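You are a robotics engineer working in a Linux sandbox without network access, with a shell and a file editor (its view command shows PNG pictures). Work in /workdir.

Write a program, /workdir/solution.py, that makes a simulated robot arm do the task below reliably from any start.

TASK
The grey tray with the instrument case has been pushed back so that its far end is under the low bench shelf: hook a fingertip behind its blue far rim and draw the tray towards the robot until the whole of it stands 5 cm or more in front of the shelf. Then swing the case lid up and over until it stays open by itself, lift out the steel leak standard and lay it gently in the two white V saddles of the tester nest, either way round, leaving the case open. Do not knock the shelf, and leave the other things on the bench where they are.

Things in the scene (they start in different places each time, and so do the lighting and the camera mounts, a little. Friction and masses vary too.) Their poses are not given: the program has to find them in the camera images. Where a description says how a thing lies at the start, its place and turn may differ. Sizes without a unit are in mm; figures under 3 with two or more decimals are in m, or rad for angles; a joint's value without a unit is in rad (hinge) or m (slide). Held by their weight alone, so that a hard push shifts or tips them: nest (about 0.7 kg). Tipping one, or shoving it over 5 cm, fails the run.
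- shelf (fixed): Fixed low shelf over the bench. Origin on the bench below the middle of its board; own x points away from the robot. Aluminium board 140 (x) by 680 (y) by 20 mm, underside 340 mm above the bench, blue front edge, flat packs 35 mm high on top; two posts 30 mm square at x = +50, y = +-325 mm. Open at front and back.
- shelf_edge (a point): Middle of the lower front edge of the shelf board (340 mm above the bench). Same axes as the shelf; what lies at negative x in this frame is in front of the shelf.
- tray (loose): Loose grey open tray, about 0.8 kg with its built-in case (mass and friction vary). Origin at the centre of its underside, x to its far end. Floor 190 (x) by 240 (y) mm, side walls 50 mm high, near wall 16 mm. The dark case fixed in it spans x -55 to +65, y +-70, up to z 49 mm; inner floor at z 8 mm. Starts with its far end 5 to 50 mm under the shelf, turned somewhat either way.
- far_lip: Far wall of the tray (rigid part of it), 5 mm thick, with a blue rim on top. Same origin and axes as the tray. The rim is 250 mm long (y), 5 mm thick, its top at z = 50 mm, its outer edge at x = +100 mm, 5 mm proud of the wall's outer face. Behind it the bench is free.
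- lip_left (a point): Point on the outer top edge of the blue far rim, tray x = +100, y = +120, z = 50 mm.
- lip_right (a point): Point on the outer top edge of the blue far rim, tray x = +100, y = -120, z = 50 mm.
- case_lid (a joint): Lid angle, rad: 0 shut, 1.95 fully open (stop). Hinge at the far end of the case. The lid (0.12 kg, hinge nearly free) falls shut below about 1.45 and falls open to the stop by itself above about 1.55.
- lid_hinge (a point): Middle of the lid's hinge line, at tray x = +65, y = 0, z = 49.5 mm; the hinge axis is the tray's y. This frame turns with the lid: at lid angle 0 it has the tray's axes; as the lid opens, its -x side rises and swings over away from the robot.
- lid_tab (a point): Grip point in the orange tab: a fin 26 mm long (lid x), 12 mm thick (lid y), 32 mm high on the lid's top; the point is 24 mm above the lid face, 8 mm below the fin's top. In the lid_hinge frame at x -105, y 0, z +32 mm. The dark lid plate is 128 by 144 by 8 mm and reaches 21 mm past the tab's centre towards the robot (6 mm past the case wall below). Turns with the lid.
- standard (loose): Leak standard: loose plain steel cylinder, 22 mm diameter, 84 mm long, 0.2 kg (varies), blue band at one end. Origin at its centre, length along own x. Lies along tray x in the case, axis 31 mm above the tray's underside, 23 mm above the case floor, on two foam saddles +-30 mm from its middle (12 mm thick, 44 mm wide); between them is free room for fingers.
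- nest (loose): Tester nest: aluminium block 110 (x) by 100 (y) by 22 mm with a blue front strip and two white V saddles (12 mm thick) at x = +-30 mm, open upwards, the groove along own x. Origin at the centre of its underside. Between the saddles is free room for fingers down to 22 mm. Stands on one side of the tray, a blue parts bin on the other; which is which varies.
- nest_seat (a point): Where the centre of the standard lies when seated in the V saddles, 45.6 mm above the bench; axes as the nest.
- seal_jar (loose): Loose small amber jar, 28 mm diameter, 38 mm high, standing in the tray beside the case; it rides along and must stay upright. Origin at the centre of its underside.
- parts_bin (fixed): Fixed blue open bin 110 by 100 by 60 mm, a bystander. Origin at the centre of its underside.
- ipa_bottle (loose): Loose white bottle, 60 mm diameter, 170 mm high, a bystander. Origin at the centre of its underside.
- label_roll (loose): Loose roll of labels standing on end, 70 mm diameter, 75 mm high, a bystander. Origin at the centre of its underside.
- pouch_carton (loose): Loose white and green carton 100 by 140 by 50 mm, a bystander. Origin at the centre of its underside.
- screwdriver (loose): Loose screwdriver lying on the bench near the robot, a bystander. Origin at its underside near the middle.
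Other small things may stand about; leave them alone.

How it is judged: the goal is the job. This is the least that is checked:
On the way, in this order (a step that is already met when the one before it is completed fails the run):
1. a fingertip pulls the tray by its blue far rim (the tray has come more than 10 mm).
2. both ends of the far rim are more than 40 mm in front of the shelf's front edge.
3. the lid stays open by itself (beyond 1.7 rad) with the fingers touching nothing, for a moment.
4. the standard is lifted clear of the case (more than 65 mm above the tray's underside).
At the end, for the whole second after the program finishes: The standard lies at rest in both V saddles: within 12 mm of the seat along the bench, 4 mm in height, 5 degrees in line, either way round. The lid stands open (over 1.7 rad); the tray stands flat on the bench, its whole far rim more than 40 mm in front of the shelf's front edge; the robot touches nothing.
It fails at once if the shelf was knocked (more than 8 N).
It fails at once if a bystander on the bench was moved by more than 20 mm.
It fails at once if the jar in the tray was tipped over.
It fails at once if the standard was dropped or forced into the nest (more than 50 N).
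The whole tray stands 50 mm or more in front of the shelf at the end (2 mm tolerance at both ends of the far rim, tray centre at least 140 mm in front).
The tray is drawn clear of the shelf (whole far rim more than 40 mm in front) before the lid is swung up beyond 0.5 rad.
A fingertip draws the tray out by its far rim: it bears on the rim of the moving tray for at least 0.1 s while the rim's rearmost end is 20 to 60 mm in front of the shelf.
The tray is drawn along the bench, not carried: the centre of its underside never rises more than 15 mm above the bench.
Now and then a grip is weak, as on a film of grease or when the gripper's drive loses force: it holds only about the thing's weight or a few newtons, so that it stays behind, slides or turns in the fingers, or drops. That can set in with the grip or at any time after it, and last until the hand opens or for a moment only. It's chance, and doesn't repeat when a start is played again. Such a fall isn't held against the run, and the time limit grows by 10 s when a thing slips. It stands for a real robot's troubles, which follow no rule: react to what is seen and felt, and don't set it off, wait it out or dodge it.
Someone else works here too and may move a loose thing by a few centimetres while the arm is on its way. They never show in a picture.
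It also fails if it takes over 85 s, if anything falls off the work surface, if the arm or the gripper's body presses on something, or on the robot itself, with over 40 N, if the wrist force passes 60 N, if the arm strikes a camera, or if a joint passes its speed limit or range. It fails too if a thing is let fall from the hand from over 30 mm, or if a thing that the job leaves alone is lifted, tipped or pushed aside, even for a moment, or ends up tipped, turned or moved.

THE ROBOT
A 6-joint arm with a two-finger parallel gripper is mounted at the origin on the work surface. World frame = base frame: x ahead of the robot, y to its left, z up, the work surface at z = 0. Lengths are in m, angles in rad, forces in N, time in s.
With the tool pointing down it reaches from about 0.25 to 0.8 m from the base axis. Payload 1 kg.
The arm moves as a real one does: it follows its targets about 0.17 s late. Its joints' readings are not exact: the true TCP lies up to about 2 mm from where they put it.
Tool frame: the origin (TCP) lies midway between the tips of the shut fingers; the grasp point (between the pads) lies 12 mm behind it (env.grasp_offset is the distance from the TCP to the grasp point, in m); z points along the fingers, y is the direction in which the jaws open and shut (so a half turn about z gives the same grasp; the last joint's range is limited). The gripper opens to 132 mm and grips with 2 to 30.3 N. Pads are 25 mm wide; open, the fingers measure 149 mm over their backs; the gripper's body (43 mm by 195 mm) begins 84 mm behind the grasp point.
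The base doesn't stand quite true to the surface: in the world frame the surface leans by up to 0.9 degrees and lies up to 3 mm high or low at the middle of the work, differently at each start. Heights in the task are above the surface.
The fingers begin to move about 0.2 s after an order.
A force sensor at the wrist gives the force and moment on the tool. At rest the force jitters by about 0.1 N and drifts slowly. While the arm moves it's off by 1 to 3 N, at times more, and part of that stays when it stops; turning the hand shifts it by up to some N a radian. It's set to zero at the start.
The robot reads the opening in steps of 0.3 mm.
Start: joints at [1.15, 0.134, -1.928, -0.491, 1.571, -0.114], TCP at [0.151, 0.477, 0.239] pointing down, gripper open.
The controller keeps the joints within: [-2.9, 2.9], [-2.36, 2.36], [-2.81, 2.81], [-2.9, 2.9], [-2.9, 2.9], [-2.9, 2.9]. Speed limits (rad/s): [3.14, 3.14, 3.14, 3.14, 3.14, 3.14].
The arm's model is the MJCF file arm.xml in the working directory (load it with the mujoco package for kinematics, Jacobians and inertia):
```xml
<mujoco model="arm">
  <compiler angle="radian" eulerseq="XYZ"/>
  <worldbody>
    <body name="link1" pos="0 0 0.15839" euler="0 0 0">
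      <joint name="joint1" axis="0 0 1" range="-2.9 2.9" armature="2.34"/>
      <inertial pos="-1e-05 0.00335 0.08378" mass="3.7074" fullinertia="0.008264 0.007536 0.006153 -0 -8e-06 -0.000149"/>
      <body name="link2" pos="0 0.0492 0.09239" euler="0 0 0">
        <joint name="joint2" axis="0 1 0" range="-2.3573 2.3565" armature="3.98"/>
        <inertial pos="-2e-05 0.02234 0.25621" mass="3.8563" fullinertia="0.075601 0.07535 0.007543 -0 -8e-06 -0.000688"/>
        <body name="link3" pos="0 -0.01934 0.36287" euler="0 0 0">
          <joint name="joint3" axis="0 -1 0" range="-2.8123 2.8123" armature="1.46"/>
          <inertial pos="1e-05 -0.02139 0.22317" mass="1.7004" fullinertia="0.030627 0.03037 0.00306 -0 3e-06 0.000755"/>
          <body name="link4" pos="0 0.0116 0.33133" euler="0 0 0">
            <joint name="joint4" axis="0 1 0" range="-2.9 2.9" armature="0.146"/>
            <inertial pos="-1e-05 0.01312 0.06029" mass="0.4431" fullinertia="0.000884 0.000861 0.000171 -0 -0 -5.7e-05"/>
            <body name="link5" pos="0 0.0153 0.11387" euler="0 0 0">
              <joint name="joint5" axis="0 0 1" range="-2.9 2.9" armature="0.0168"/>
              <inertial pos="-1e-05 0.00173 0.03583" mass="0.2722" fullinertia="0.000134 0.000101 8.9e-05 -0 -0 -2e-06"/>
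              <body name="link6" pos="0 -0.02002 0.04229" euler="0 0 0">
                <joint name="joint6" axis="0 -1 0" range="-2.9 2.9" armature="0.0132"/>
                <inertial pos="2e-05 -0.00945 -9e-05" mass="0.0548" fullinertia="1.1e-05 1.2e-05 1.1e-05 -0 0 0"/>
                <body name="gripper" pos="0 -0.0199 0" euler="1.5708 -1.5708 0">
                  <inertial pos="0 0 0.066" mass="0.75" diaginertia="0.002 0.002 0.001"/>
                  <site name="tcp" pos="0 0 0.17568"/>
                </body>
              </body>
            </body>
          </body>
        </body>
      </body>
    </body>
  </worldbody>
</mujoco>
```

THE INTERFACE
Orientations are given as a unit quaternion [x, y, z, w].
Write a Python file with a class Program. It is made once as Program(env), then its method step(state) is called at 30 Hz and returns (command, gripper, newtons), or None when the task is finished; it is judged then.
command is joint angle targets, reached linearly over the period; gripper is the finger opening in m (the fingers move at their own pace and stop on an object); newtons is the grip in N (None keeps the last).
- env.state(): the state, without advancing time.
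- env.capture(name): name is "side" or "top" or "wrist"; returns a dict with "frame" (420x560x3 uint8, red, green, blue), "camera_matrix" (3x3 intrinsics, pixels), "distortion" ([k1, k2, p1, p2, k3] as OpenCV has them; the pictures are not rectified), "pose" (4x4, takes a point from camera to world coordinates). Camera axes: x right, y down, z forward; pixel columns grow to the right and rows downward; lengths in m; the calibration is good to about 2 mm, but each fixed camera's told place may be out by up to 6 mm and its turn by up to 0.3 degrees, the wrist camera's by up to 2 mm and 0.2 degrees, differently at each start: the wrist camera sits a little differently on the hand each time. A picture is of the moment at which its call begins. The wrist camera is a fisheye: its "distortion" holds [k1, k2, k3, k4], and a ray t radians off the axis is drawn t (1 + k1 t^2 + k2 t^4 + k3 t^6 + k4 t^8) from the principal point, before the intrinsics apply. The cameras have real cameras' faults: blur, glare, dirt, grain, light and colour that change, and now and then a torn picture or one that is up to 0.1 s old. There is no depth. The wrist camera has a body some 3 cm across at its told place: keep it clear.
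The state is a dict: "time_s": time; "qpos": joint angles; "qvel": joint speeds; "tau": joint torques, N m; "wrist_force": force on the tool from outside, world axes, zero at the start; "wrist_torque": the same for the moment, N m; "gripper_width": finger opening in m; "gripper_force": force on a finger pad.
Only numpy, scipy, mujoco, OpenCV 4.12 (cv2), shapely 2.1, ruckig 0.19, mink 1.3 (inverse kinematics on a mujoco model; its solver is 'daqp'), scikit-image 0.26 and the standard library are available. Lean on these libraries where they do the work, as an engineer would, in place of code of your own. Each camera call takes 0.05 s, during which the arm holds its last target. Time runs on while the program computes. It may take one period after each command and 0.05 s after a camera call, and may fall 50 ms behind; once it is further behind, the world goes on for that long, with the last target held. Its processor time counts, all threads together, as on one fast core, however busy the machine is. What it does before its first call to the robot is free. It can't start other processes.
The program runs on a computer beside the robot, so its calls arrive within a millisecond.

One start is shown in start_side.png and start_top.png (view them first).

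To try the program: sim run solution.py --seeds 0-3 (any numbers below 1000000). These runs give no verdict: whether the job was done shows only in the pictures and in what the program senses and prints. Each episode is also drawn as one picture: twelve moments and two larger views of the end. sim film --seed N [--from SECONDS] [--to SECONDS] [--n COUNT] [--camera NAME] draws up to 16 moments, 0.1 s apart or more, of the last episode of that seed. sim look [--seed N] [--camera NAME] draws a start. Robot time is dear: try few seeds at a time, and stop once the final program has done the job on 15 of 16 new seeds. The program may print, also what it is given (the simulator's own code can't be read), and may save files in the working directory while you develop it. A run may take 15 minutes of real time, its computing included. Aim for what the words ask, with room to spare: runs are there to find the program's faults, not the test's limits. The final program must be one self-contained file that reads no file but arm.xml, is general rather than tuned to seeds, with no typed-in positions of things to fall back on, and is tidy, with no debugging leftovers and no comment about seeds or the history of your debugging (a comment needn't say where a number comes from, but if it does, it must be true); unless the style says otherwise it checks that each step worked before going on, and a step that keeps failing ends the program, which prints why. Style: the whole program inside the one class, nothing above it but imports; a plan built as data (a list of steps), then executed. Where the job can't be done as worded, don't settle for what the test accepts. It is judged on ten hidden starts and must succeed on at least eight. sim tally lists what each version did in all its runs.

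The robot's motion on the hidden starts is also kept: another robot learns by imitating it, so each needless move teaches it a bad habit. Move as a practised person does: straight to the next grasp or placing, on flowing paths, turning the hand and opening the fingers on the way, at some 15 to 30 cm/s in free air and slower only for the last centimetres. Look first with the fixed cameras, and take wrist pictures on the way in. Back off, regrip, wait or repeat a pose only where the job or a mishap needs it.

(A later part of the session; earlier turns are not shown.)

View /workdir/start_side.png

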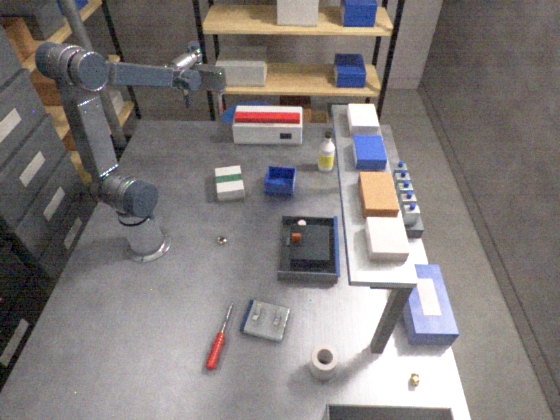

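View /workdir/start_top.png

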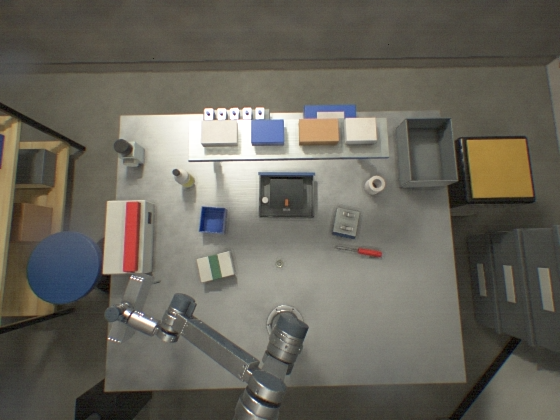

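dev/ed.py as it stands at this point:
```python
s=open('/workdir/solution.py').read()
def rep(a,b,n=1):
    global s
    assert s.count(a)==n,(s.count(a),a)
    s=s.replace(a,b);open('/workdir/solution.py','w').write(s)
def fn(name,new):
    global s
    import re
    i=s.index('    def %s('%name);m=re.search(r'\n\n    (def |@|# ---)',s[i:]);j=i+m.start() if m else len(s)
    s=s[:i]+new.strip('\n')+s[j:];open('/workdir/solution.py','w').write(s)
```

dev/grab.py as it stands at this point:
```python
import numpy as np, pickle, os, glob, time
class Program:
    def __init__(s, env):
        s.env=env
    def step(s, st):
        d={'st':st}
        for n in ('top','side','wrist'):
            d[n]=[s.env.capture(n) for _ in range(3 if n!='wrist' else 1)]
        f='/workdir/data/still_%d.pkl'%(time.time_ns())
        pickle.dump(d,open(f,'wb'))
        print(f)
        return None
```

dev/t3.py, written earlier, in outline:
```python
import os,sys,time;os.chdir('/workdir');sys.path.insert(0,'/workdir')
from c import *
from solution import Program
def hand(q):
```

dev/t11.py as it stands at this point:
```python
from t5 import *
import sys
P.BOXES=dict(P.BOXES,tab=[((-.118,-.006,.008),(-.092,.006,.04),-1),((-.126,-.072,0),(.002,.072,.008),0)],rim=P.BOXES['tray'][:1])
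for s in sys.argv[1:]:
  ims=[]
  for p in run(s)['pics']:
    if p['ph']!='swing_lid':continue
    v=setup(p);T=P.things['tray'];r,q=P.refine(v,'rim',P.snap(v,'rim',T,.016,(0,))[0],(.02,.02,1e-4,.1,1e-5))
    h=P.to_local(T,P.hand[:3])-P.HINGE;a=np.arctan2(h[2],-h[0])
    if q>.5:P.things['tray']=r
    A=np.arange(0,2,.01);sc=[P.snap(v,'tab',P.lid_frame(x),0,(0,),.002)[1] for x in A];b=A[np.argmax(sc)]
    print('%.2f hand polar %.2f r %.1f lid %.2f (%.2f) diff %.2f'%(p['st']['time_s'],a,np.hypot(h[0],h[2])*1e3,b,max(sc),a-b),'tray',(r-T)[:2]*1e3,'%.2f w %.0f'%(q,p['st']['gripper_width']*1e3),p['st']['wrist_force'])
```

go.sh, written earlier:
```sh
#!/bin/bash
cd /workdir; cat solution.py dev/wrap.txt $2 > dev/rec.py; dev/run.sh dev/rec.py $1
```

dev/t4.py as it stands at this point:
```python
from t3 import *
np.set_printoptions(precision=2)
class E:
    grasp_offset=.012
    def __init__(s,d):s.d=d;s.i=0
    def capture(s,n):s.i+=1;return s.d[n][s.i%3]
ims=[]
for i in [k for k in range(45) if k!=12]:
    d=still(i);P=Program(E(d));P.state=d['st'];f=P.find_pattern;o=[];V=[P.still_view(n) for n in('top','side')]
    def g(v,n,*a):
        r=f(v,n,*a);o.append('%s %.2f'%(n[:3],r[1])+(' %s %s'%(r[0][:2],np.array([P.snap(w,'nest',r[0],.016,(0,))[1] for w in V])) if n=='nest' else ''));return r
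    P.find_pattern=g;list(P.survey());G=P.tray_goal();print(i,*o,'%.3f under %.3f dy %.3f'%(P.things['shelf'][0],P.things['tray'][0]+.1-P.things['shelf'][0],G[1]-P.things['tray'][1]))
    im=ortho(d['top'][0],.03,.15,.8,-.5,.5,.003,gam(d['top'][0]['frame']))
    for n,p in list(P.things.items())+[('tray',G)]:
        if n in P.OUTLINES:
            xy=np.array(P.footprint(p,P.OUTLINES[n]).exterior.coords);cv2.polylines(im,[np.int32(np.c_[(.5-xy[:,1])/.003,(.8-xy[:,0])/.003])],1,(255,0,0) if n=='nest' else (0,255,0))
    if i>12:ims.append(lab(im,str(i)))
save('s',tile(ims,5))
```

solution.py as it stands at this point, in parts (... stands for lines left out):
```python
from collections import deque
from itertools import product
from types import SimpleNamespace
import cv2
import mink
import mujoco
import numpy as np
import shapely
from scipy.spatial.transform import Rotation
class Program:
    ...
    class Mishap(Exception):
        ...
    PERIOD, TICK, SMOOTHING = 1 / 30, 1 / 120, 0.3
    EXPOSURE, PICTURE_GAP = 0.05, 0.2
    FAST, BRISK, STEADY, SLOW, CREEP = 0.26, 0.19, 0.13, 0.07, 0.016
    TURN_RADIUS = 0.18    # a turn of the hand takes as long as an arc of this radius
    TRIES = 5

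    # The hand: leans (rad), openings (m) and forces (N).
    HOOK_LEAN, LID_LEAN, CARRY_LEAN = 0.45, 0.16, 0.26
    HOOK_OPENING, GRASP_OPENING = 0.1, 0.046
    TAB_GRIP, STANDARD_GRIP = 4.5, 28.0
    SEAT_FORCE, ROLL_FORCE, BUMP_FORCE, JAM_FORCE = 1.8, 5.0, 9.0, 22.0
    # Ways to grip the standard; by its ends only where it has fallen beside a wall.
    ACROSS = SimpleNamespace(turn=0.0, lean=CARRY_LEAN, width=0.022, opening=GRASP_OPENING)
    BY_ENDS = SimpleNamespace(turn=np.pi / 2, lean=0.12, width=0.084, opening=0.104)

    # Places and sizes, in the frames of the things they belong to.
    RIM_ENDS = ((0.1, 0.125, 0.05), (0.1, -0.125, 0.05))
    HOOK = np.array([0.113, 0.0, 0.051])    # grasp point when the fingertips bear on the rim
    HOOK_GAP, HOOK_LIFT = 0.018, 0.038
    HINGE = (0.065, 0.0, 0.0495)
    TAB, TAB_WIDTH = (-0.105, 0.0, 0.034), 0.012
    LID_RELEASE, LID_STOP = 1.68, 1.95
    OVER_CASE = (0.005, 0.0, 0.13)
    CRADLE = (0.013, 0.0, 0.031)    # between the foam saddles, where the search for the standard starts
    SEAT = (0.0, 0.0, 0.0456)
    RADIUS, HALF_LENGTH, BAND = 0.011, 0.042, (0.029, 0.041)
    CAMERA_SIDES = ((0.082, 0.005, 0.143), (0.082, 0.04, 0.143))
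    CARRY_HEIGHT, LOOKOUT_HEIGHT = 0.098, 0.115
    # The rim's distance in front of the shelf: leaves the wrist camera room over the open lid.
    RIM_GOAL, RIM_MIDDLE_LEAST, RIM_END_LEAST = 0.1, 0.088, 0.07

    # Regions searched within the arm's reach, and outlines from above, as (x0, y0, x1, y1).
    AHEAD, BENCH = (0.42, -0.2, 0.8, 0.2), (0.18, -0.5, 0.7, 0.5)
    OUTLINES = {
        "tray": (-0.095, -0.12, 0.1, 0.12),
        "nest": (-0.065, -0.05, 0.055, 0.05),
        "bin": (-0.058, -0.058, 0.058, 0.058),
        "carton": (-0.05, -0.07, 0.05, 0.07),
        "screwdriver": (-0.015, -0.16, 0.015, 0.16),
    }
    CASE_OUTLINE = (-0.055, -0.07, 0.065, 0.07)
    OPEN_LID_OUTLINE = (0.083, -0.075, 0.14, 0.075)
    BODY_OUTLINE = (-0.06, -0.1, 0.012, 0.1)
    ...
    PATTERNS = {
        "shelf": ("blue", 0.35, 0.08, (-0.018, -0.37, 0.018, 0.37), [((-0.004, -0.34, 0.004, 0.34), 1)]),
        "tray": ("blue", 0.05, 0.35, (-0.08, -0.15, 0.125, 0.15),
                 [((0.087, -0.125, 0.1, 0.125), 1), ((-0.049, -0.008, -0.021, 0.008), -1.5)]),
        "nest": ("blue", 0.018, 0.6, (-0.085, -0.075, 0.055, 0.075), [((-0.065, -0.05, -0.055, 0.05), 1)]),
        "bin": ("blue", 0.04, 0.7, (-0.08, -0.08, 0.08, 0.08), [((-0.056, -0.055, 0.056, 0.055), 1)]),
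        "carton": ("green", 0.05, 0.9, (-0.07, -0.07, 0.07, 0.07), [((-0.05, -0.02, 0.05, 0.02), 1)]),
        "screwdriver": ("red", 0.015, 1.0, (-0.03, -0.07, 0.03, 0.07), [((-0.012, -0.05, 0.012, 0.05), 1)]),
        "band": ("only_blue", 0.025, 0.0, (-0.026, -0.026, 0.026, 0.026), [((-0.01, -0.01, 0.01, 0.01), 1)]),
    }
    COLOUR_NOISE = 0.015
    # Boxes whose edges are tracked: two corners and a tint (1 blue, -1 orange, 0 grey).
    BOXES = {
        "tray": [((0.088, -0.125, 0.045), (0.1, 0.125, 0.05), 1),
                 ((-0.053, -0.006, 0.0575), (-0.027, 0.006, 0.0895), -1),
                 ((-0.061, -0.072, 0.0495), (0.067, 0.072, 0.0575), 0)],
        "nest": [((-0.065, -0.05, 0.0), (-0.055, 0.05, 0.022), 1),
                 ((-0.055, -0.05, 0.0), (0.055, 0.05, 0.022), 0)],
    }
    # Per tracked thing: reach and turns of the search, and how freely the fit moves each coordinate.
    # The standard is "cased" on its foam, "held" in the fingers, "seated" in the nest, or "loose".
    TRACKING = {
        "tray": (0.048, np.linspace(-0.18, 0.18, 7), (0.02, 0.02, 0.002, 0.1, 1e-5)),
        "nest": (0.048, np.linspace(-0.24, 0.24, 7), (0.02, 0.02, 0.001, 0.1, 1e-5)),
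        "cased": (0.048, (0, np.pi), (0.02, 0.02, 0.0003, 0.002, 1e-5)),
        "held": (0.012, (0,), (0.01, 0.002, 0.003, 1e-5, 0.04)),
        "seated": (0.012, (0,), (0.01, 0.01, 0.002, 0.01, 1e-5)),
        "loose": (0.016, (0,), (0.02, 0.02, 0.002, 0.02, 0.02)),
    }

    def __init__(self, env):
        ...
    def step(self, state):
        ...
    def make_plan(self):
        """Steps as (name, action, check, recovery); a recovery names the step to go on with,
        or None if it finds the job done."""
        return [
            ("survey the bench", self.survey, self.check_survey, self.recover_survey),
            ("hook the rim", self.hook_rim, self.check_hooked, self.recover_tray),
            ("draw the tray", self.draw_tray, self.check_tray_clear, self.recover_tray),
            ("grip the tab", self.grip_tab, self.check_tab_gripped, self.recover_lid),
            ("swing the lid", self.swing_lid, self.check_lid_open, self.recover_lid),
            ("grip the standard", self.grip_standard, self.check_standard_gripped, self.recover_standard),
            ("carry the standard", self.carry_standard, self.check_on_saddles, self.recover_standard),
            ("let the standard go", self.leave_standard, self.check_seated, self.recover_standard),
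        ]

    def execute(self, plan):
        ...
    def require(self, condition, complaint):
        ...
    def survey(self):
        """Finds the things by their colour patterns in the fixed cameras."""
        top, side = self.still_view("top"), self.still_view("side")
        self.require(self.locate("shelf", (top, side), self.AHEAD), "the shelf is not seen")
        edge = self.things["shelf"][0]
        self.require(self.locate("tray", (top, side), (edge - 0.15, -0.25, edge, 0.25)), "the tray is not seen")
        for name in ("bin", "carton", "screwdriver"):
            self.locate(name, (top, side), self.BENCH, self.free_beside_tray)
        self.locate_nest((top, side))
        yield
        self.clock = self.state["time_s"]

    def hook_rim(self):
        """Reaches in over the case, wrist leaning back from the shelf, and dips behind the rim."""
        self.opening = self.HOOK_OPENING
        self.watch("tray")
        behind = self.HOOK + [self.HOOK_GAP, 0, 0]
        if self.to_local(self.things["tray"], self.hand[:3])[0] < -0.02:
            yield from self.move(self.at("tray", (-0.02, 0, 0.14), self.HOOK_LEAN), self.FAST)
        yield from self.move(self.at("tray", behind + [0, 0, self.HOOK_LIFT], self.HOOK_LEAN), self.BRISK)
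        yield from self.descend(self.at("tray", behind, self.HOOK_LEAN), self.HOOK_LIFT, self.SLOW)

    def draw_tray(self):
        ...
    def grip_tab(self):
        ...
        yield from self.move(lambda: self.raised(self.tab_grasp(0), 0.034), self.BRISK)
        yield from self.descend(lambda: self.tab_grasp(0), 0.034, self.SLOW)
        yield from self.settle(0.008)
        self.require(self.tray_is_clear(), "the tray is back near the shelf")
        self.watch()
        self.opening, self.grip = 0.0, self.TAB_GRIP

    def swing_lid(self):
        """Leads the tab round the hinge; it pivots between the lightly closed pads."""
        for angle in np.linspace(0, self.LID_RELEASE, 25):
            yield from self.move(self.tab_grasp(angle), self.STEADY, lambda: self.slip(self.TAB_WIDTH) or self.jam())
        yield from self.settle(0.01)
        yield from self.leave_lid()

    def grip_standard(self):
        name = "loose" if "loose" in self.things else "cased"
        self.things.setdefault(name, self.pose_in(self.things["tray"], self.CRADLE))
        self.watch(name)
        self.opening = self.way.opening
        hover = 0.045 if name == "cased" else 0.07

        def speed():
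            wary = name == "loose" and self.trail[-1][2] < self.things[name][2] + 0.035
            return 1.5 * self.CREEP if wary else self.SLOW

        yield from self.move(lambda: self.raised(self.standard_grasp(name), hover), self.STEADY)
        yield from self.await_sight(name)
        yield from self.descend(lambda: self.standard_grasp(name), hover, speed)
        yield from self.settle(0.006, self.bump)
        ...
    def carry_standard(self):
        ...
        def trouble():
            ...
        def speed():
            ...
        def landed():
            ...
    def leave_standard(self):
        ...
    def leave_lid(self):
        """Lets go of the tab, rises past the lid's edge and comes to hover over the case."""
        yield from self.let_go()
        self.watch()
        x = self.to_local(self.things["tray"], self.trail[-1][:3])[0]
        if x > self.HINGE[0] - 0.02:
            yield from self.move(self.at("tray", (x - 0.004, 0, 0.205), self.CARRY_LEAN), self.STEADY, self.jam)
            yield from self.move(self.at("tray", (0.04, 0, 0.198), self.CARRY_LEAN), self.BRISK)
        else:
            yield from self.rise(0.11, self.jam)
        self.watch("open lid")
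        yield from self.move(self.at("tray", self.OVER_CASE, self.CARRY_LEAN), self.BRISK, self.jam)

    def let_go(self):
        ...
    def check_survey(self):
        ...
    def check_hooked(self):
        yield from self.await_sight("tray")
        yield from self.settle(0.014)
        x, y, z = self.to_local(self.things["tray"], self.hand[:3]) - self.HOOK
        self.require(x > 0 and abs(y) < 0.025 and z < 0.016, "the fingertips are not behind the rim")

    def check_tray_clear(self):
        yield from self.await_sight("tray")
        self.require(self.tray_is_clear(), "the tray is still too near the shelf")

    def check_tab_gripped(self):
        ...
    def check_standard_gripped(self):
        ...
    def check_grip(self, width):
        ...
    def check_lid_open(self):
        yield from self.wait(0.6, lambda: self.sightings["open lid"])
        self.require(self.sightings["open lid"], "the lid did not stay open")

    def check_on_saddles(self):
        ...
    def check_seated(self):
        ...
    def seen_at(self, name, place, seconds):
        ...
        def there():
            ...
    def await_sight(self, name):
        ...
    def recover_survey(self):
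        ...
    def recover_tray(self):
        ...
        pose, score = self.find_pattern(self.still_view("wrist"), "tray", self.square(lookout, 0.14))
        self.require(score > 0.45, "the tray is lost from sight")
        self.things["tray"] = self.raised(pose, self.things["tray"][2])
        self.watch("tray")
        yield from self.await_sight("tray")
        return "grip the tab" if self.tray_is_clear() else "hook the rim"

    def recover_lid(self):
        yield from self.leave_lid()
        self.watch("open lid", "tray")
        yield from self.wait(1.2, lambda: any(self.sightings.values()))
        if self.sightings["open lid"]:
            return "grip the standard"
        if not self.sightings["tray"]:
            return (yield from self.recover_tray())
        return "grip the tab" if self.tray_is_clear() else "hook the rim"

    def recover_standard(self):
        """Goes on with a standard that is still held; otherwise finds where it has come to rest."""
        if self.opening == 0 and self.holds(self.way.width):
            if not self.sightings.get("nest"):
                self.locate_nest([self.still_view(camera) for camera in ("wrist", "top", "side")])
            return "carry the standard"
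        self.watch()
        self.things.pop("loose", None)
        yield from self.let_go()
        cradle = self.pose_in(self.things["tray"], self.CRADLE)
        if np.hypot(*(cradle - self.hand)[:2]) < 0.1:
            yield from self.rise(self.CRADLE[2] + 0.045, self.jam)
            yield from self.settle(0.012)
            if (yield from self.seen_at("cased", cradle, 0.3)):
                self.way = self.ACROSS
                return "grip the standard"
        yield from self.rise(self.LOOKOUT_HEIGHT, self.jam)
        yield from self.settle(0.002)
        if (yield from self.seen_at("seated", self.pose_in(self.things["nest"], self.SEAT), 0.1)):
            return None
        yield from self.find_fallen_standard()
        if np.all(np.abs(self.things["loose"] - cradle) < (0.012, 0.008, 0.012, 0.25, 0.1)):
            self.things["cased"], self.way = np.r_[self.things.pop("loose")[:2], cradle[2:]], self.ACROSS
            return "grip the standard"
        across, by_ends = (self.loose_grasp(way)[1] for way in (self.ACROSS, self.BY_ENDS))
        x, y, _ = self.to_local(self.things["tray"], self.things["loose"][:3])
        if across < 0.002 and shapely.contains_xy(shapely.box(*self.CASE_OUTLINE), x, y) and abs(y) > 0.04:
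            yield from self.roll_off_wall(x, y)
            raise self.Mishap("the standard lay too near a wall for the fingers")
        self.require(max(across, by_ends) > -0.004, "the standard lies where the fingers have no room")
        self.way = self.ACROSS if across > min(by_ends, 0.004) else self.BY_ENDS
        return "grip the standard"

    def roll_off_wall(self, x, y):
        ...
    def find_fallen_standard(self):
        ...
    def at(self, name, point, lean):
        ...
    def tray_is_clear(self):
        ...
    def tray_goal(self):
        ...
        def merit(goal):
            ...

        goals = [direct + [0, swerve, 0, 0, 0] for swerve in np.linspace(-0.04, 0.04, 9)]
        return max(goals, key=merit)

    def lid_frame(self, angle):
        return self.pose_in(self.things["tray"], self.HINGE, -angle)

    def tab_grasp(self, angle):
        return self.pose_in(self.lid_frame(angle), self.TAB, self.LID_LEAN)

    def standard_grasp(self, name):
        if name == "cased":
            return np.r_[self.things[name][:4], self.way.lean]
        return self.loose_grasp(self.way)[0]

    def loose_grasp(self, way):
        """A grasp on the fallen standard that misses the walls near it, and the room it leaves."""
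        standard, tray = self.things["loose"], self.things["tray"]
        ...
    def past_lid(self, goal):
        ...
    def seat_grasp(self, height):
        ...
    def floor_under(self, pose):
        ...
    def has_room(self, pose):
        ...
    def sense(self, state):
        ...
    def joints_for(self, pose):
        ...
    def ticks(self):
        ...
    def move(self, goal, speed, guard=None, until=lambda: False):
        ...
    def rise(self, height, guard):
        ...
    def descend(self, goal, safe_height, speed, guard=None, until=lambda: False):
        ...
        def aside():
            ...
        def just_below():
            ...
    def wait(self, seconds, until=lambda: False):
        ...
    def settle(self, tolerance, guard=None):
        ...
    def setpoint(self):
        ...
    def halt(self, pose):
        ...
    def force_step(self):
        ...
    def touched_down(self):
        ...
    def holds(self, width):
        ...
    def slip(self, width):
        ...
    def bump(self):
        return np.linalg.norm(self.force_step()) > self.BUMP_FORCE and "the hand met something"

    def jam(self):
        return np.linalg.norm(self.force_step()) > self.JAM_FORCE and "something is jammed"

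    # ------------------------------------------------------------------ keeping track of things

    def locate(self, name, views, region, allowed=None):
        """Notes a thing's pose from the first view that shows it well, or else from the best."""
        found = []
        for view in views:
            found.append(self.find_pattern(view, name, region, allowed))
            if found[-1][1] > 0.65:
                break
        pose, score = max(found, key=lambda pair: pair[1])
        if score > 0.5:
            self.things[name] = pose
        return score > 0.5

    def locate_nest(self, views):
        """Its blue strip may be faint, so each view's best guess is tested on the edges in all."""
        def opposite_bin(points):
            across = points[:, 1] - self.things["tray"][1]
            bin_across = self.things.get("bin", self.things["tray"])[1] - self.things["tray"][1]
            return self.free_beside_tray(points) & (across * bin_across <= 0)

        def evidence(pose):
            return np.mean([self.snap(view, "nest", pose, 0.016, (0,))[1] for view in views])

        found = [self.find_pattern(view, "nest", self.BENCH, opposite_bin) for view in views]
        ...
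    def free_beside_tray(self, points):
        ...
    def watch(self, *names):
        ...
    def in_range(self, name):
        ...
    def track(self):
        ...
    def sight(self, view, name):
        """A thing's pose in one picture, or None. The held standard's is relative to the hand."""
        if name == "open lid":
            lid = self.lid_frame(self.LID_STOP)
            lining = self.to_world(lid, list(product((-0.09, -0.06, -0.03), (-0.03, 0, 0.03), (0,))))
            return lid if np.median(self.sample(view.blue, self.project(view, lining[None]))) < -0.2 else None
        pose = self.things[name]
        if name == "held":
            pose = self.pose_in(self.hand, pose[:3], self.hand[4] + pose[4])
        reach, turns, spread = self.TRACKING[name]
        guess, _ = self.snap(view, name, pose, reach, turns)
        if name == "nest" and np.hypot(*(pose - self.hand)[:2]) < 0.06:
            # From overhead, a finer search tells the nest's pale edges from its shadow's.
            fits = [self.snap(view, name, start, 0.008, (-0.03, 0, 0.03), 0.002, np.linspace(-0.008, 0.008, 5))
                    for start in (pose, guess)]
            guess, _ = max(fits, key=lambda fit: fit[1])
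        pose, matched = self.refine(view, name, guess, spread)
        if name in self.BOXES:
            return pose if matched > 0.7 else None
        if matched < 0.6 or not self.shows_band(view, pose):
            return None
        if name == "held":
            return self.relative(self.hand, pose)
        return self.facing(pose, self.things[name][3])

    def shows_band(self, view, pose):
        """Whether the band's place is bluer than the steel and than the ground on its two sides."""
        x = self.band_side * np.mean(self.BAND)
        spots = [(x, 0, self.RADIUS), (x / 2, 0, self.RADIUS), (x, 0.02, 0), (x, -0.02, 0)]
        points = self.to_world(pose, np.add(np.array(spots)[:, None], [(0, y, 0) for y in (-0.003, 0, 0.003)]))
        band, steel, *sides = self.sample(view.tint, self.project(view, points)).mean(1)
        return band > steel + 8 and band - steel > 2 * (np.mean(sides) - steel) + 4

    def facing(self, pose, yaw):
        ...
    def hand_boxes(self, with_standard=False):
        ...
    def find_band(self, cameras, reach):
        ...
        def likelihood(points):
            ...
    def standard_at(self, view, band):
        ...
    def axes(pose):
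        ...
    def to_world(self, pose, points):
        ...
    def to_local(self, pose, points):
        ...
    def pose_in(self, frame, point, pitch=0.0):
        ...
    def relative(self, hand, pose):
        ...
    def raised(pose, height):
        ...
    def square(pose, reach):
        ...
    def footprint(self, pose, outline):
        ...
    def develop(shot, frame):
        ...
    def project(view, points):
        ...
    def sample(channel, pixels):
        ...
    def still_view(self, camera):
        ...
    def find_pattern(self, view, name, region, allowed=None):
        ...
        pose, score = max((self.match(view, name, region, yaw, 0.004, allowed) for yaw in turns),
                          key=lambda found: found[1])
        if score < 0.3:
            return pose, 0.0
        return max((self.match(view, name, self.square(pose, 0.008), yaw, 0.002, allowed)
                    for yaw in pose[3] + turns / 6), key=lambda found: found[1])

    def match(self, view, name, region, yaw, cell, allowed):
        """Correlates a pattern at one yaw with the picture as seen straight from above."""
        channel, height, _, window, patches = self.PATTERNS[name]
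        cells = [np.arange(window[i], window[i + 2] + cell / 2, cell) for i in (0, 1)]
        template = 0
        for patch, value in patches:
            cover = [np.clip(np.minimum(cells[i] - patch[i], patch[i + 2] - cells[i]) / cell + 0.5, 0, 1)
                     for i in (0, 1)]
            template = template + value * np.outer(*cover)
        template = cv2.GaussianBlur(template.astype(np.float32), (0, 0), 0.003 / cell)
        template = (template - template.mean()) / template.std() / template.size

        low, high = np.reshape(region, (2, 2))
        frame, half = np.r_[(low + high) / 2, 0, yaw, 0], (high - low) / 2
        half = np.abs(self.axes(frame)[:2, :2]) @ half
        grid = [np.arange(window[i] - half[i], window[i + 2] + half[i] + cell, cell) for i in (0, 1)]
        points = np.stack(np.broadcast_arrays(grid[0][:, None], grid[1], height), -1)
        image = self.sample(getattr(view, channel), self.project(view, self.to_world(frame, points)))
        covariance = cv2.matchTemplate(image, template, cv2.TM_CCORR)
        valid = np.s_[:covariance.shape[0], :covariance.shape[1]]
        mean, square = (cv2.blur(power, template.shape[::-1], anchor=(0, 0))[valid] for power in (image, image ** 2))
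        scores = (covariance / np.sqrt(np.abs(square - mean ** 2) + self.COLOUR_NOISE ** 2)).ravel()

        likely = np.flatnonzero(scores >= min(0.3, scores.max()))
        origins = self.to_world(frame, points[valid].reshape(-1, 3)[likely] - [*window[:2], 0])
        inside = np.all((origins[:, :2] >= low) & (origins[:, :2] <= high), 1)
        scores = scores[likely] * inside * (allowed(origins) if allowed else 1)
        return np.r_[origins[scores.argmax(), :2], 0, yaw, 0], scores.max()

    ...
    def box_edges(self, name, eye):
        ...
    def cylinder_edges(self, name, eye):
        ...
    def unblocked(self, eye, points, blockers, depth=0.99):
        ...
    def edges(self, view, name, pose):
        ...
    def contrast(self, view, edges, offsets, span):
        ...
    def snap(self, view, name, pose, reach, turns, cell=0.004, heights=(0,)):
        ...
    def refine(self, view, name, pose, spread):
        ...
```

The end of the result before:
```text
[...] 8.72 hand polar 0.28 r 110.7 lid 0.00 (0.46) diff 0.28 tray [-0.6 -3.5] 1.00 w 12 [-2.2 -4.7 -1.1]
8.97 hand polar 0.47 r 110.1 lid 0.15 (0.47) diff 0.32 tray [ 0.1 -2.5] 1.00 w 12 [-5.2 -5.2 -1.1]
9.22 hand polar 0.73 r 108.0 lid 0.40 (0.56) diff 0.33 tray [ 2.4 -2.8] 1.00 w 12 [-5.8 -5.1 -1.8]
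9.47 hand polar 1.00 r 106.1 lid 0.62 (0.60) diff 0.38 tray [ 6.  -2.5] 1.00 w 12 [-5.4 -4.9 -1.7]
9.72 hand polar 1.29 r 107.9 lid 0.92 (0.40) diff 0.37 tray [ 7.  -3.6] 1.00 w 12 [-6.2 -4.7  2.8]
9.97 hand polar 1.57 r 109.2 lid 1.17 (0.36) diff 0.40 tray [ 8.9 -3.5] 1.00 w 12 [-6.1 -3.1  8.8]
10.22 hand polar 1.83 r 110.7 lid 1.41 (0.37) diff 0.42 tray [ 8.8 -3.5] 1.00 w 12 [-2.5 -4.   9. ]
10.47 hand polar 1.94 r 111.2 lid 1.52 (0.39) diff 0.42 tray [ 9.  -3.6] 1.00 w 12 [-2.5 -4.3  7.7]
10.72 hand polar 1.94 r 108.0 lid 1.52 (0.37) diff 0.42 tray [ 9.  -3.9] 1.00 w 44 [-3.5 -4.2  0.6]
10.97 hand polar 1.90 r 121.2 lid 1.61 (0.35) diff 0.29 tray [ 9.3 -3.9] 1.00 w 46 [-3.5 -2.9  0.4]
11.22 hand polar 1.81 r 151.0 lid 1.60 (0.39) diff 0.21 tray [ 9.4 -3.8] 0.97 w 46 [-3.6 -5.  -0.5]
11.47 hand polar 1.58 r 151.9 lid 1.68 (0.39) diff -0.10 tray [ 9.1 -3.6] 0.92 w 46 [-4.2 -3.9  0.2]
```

```bash
cd /workdir/dev; python - <<'E'
from ed import *
rep("TAB_GRIP, STANDARD_GRIP = 4.5,","TAB_GRIP, STANDARD_GRIP = 5.0,")
rep("    LID_RELEASE, LID_STOP = 1.68, 1.95\n","    LID_RELEASE, LID_STOP = 1.76, 1.95\n    LID_EASE = 0.004    # the lagging arm cuts inside the tab's arc, so the arc is widened\n")
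rep("= 0.1, 0.088, 0.07","= 0.103, 0.09, 0.07")
rep('''        "nest": [((-0.065, -0.05, 0.0)''','''        "rim": [((0.088, -0.125, 0.045), (0.1, 0.125, 0.05), 1)],
        "nest": [((-0.065, -0.05, 0.0)''')
rep('''        "nest": (0.048, np''','''        "rim": (0.016, (0,), (0.02, 0.02, 1e-5, 0.1, 1e-5)),
        "nest": (0.048, np''')
fn("swing_lid",'''
    def swing_lid(self):
        """Leads the tab round the hinge; it pivots between the lightly closed pads. The light
        tray may slide meanwhile, so the arc's end goes by where the rim is seen."""
        def trouble():
            return self.slip(self.TAB_WIDTH) or self.jam()

        self.things["rim"] = self.things["tray"]
        self.watch("rim")
        for angle in np.linspace(0, 1.5, 21):
            yield from self.move(self.tab_grasp(angle), self.STEADY, trouble)
        self.things["tray"] = np.r_[self.things["rim"][0], self.things["tray"][1:]]
        self.watch()
        yield from self.move(self.tab_grasp(self.LID_RELEASE), self.STEADY, trouble)
        yield from self.settle(0.01)
        yield from self.leave_lid()
''')
fn("tab_grasp",'''
    def tab_grasp(self, angle):
        ease = np.interp(angle, (0, 0.6), (0, self.LID_EASE))
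        lean = np.interp(angle, (0, self.LID_STOP), (self.LID_LEAN, self.CARRY_LEAN))
        return self.pose_in(self.lid_frame(angle), np.subtract(self.TAB, (ease, 0, 0)), lean)
''')
rep("(x - 0.004, 0, 0.205), self.CARRY_LEAN)","(x - 0.004, 0, 0.205), self.SHELF_LEAN)")
rep("HOOK_LEAN, LID_LEAN, CARRY_LEAN = 0.45, 0.16, 0.26","HOOK_LEAN, LID_LEAN, SHELF_LEAN, CARRY_LEAN = 0.45, 0.16, 0.31, 0.26")
rep('''            lining = self.to_world(lid, list(product((-0.09, -0.06, -0.03), (-0.03, 0, 0.03), (0,))))
            return lid if np.median(self.sample(view.blue, self.project(view, lining[None]))) < -0.2 else None
''','''            return lid if self.shows_lining(view, lid) else None
''')
rep("    def shows_band(self",'''    def shows_lining(self, view, lid):
        """Whether the lid's upper part is yellow, along lines of sight that miss the yellow case."""
        points = self.to_world(lid, list(product((-0.095, -0.085), (-0.03, 0, 0.03), (0,))))
        case = (self.things["tray"], (*self.CASE_OUTLINE[:2], 0.0), (*self.CASE_OUTLINE[2:], self.HINGE[2]))
        return (self.unblocked(view.pose[:3, 3], points, [case], depth=3.0).all()
                and np.median(self.sample(view.blue, self.project(view, points[None]))) < -0.2)

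    def shows_band(self''')
rep('self.wait(0.6, lambda: self.sightings["open lid"])','self.wait(0.9, lambda: self.sightings["open lid"])')
fn("recover_lid",'''
    def recover_lid(self):
        """Looks how the lid stands; one that is neither open nor shut is pushed over."""
        yield from self.leave_lid()
        self.things["rim"] = self.things["tray"]
        self.watch("open lid", "tray", "rim")
        yield from self.wait(0.8, lambda: self.sightings["open lid"] or self.sightings["tray"])
        if self.sightings["open lid"]:
            return "grip the standard"
        if self.sightings["tray"]:
            return "grip the tab" if self.tray_is_clear() else "hook the rim"
        self.things["tray"] = self.things["rim"]
        if not (yield from self.seen_at("cased", self.pose_in(self.things["tray"], self.CRADLE), 0.3)):
            return (yield from self.recover_tray())
        yield from self.move(self.at("tray", self.LID_PUSH, self.CARRY_LEAN), self.SLOW)
        yield from self.settle(0.005)
        self.watch("open lid")
        yield from self.move(self.at("tray", self.OVER_CASE, self.CARRY_LEAN), self.BRISK)
        yield from self.check_lid_open()
        return "grip the standard"
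''')
rep("    OVER_CASE = (0.005, 0.0, 0.13)\n","    OVER_CASE, LID_PUSH = (0.005, 0.0, 0.13), (0.068, 0.0, 0.13)\n")
rep('''self.HOOK_LEAN), self.FAST)
''','''self.HOOK_LEAN), self.FAST)
        yield from self.await_sight("tray")
''')
rep('''        yield from self.await_sight("tray")
        yield from self.settle(0.014)''','''        yield from self.settle(0.014)''')
fn("locate",'''
    def locate(self, name, views, region, allowed=None):
        """Notes where a thing is. Each view's guess is tested in all views, until one is sure."""
        def evidence(view, pose):
            if name in self.BOXES:
                return self.snap(view, name, pose, 0.016, (0,))[1]
            return self.match(view, name, self.square(pose, 0.02), pose[3], 0.004)[1]

        best = 0.28
        for view in views:
            pose, score = self.find_pattern(view, name, region, allowed)
            support = np.mean([evidence(other, pose) for other in views]) if score else 0.0
            if support > best:
                self.things[name], best = pose, support + 0.05
            if best > 0.55:
                break
        return name in self.things
''')
fn("locate_nest",'''
    def opposite_bin(self, points):
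        across = points[:, 1] - self.things["tray"][1]
        bin_across = self.things.get("bin", self.things["tray"])[1] - self.things["tray"][1]
        return self.free_beside_tray(points) & (across * bin_across <= 0)
''')
rep("self.locate_nest((top, side))",'self.locate("nest", (top, side), self.BENCH, self.opposite_bin)')
rep('''                self.locate_nest([self.still_view(camera) for camera in ("wrist", "top", "side")])''','''                views = [self.still_view(camera) for camera in ("wrist", "top", "side")]
                self.locate("nest", views, self.BENCH, self.opposite_bin)''')
rep("yaw, cell, allowed):","yaw, cell, allowed=None):")
rep('''        edge = self.things["shelf"][0]
        self.require(self.locate("tray", (top, side), (edge - 0.15, -0.25, edge, 0.25)), "the tray is not seen")''','''        x, y = self.things["shelf"][:2]
        under_edge = (x - 0.13, y - 0.2, x - 0.025, y + 0.2)
        self.require(self.locate("tray", (top, side), under_edge), "the tray is not seen")''')
E
cd ..; sim run dev/grab.py --seeds 45-76 | awk '/^seed/{s=$2;sub(":","",s)} /still_/{system("mv "$1" /workdir/data/still_"s".pkl")}'; cd dev; cat > t4.py <<'E'
from t3 import *
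class E:
    grasp_offset=.012
    def __init__(s,d):s.d=d;s.i=0
    def capture(s,n):s.i+=1;return s.d[n][s.i%3]
r=run(1007);pickle.dump(dict(top=r['pics'][:3],side=r['pics'][3:6],st=r['pics'][0]['st']),open('/workdir/data/still_12.pkl','wb'))
ims=[]
for i in range(77):
    d=still(i);P=Program(E(d));P.state=d['st'];f=P.find_pattern;o=[]
    def g(v,n,*a):
        r=f(v,n,*a);o.append('%s %.2f'%(n[:3],r[1]));return r
    P.find_pattern=g
    try:list(P.survey());G=P.tray_goal()
    except Exception as e:print(i,'FAIL',e,o);continue
    if len(o)>6 or len(P.things)<6:print(i,*o,len(P.things),'under %.3f'%(P.things['tray'][0]+.1-P.things['shelf'][0]))
    im=ortho(d['top'][0],.03,.18,.76,-.46,.46,.004,gam(d['top'][0]['frame']))
    for n,p in list(P.things.items())+[('tray',G)]:
        if n in P.OUTLINES:
            xy=np.array(P.footprint(p,P.OUTLINES[n]).exterior.coords);cv2.polylines(im,[np.int32(np.c_[(.46-xy[:,1])/.004,(.76-xy[:,0])/.004])],1,(255,0,0) if n=='nest' else (0,255,0))
    ims.append(lab(im,str(i)))
save('s',tile(ims,8))
E
OMP_NUM_THREADS=1 python t4.py; ./go.sh 1000,1007,39; python t11.py 1000 1007 39
```

View /workdir/pics/s.png

```text
2 she 0.83 tra 0.89 bin 0.96 car 0.92 scr 0.98 nes 0.74 nes 0.56 6 under 0.028
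13 she 0.86 tra 0.83 bin 0.97 car 0.85 scr 0.98 nes 0.48 nes 0.48 6 under 0.016
24 she 0.84 tra 0.91 bin 0.97 car 0.95 scr 0.90 nes 0.63 nes 0.66 6 under 0.029
28 she 0.78 tra 0.85 bin 0.96 car 0.89 scr 0.96 nes 0.85 nes 0.73 6 under 0.017
29 she 0.66 tra 0.84 tra 0.40 bin 0.94 car 0.96 scr 0.99 nes 0.67 6 under 0.018
34 she 0.72 she 0.32 tra 0.89 bin 0.97 car 0.94 scr 0.97 nes 0.70 6 under 0.021
37 she 0.86 tra 0.92 bin 0.96 car 0.85 scr 0.99 nes 0.00 nes 0.53 6 under 0.023
39 she 0.78 tra 0.77 tra 0.55 bin 0.83 car 0.95 scr 0.94 nes 0.87 6 under 0.030
61 she 0.80 tra 0.87 bin 0.94 car 0.93 scr 0.98 nes 0.88 nes 0.81 6 under 0.021
71 she 0.83 tra 0.90 tra 0.38 bin 0.97 car 0.88 scr 0.98 nes 0.60 nes 0.51 6 under 0.024
seed 1000: ran (19.87 s, 0.32 s of it while the program computed)
  peaks (forces smoothed over 0.04 s; joint_speed as a share of its limit): {'wrist_N': 5.35, 'joint_speed': 0.27}; upsets: ['nest was moved 30 mm at 1.6 s']
  printed:
    Done: the standard lies in the nest.
seed 1007: ran (19.49 s, 0.24 s of it while the program computed)
  peaks (forces smoothed over 0.04 s; joint_speed as a share of its limit): {'wrist_N': 5.63, 'joint_speed': 0.26}; upsets: ['nest was moved 19 mm at 14.7 s']
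  printed:
    Done: the standard lies in the nest.
seed 39: ran (19.15 s, 0.28 s of it while the program computed)
  peaks (forces smoothed over 0.04 s; joint_speed as a share of its limit): {'wrist_N': 6.17, 'joint_speed': 0.28}
  printed:
    Done: the standard lies in the nest.
seed 39 drawn, picture: /workdir/pics/film_135_39.png
seed 1000 drawn, picture: /workdir/pics/film_135_1000.png
seed 1007 drawn, picture: /workdir/pics/film_135_1007.png
3 run
8.70 hand polar 0.32 r 110.6 lid 0.00 (0.48) diff 0.32 tray [ 0.3 -3.5] 1.00 w 12 [-5.7 -4.9  3.1]
8.95 hand polar 0.32 r 112.4 lid 0.00 (0.49) diff 0.32 tray [-1.5 -3.2] 1.00 w 12 [-2.8 -4.9 -2. ]
9.20 hand polar 0.54 r 112.8 lid 0.21 (0.41) diff 0.33 tray [-1.9 -3.5] 1.00 w 12 [-4.9 -4.5 -1.5]
9.45 hand polar 0.82 r 112.4 lid 0.48 (0.51) diff 0.34 tray [-1.6 -3.8] 1.00 w 12 [-6.3 -4.2 -0.3]
9.70 hand polar 1.11 r 112.4 lid 0.74 (0.42) diff 0.37 tray [-0.7 -4.3] 1.00 w 12 [-2.2 -4.3 -3.7]
9.95 hand polar 1.42 r 113.4 lid 1.07 (0.31) diff 0.35 tray [ 0.5 -4.1] 1.00 w 12 [-5.2 -2.9  3.2]
11.57 hand polar 1.73 r 156.4 lid 1.94 (0.49) diff -0.21 tray [ 3.7 -8.3] 0.49 w 46 [-4.6 -3.2  0.3]
11.82 hand polar 1.45 r 147.8 lid 1.92 (0.45) diff -0.47 tray [ 0.9 -4.7] 0.65 w 46 [-4.1 -3.3  1.5]
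8.29 hand polar 0.32 r 111.4 lid 0.01 (0.63) diff 0.31 tray [ 0.7 -2. ] 1.00 w 12 [-0.1  3.5  1.3]
8.54 hand polar 0.32 r 112.2 lid 0.00 (0.58) diff 0.32 tray [-0.1 -2.2] 1.00 w 12 [ 1.8  3.7 -1.7]
8.79 hand polar 0.53 r 112.8 lid 0.22 (0.58) diff 0.31 tray [-0.3 -2.4] 1.00 w 12 [-2.1  2.5 -1.7]
9.04 hand polar 0.81 r 112.4 lid 0.43 (0.65) diff 0.38 tray [ 0.3 -1.6] 1.00 w 12 [-1.2  2.   0.4]
9.29 hand polar 1.10 r 112.3 lid 0.73 (0.60) diff 0.37 tray [ 1.4 -0.3] 1.00 w 12 [ 0.3  3.1 -3.9]
9.54 hand polar 1.40 r 113.8 lid 1.04 (0.65) diff 0.36 tray [0.7 0.9] 1.00 w 12 [-1.9  1.7  1.2]
11.19 hand polar 1.73 r 156.1 lid 1.94 (0.68) diff -0.21 tray [-0.8  0. ] 0.49 w 46 [ 0.2  3.3 -1. ]
11.44 hand polar 1.45 r 147.5 lid 1.95 (0.70) diff -0.50 tray [-0.1  0.8] 0.55 w 46 [0.8 2.7 0.2]
8.30 hand polar 0.32 r 111.5 lid 0.04 (0.69) diff 0.28 tray [ 0.4 -1.2] 1.00 w 12 [-0.5 -1.   2.6]
8.55 hand polar 0.32 r 112.4 lid 0.00 (0.70) diff 0.32 tray [-0.4 -1.2] 1.00 w 12 [ 2.5 -0.9 -1.2]
8.80 hand polar 0.53 r 112.7 lid 0.21 (0.73) diff 0.32 tray [-0.7 -1.3] 1.00 w 12 [-1.5 -1.6 -1.4]
9.05 hand polar 0.81 r 112.3 lid 0.45 (0.71) diff 0.36 tray [-0.5 -1.8] 1.00 w 12 [-2.  -2.3  0.7]
9.30 hand polar 1.10 r 112.1 lid 0.74 (0.62) diff 0.36 tray [ 0.3 -2. ] 1.00 w 12 [ 1.1 -3.3 -3. ]
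9.55 hand polar 1.40 r 113.6 lid 1.05 (0.69) diff 0.35 tray [ 0.  -2.5] 1.00 w 12 [-1.2 -3.8  2.5]
11.17 hand polar 1.73 r 157.0 lid 1.94 (0.49) diff -0.21 tray [-0.3 -3.5] 0.47 w 46 [ 0.8 -2.4 -0.4]
11.42 hand polar 1.45 r 148.3 lid 1.94 (0.55) diff -0.49 tray [-0.5 -2.3] 0.45 w 46 [ 0.9 -1.6  0.3]
```

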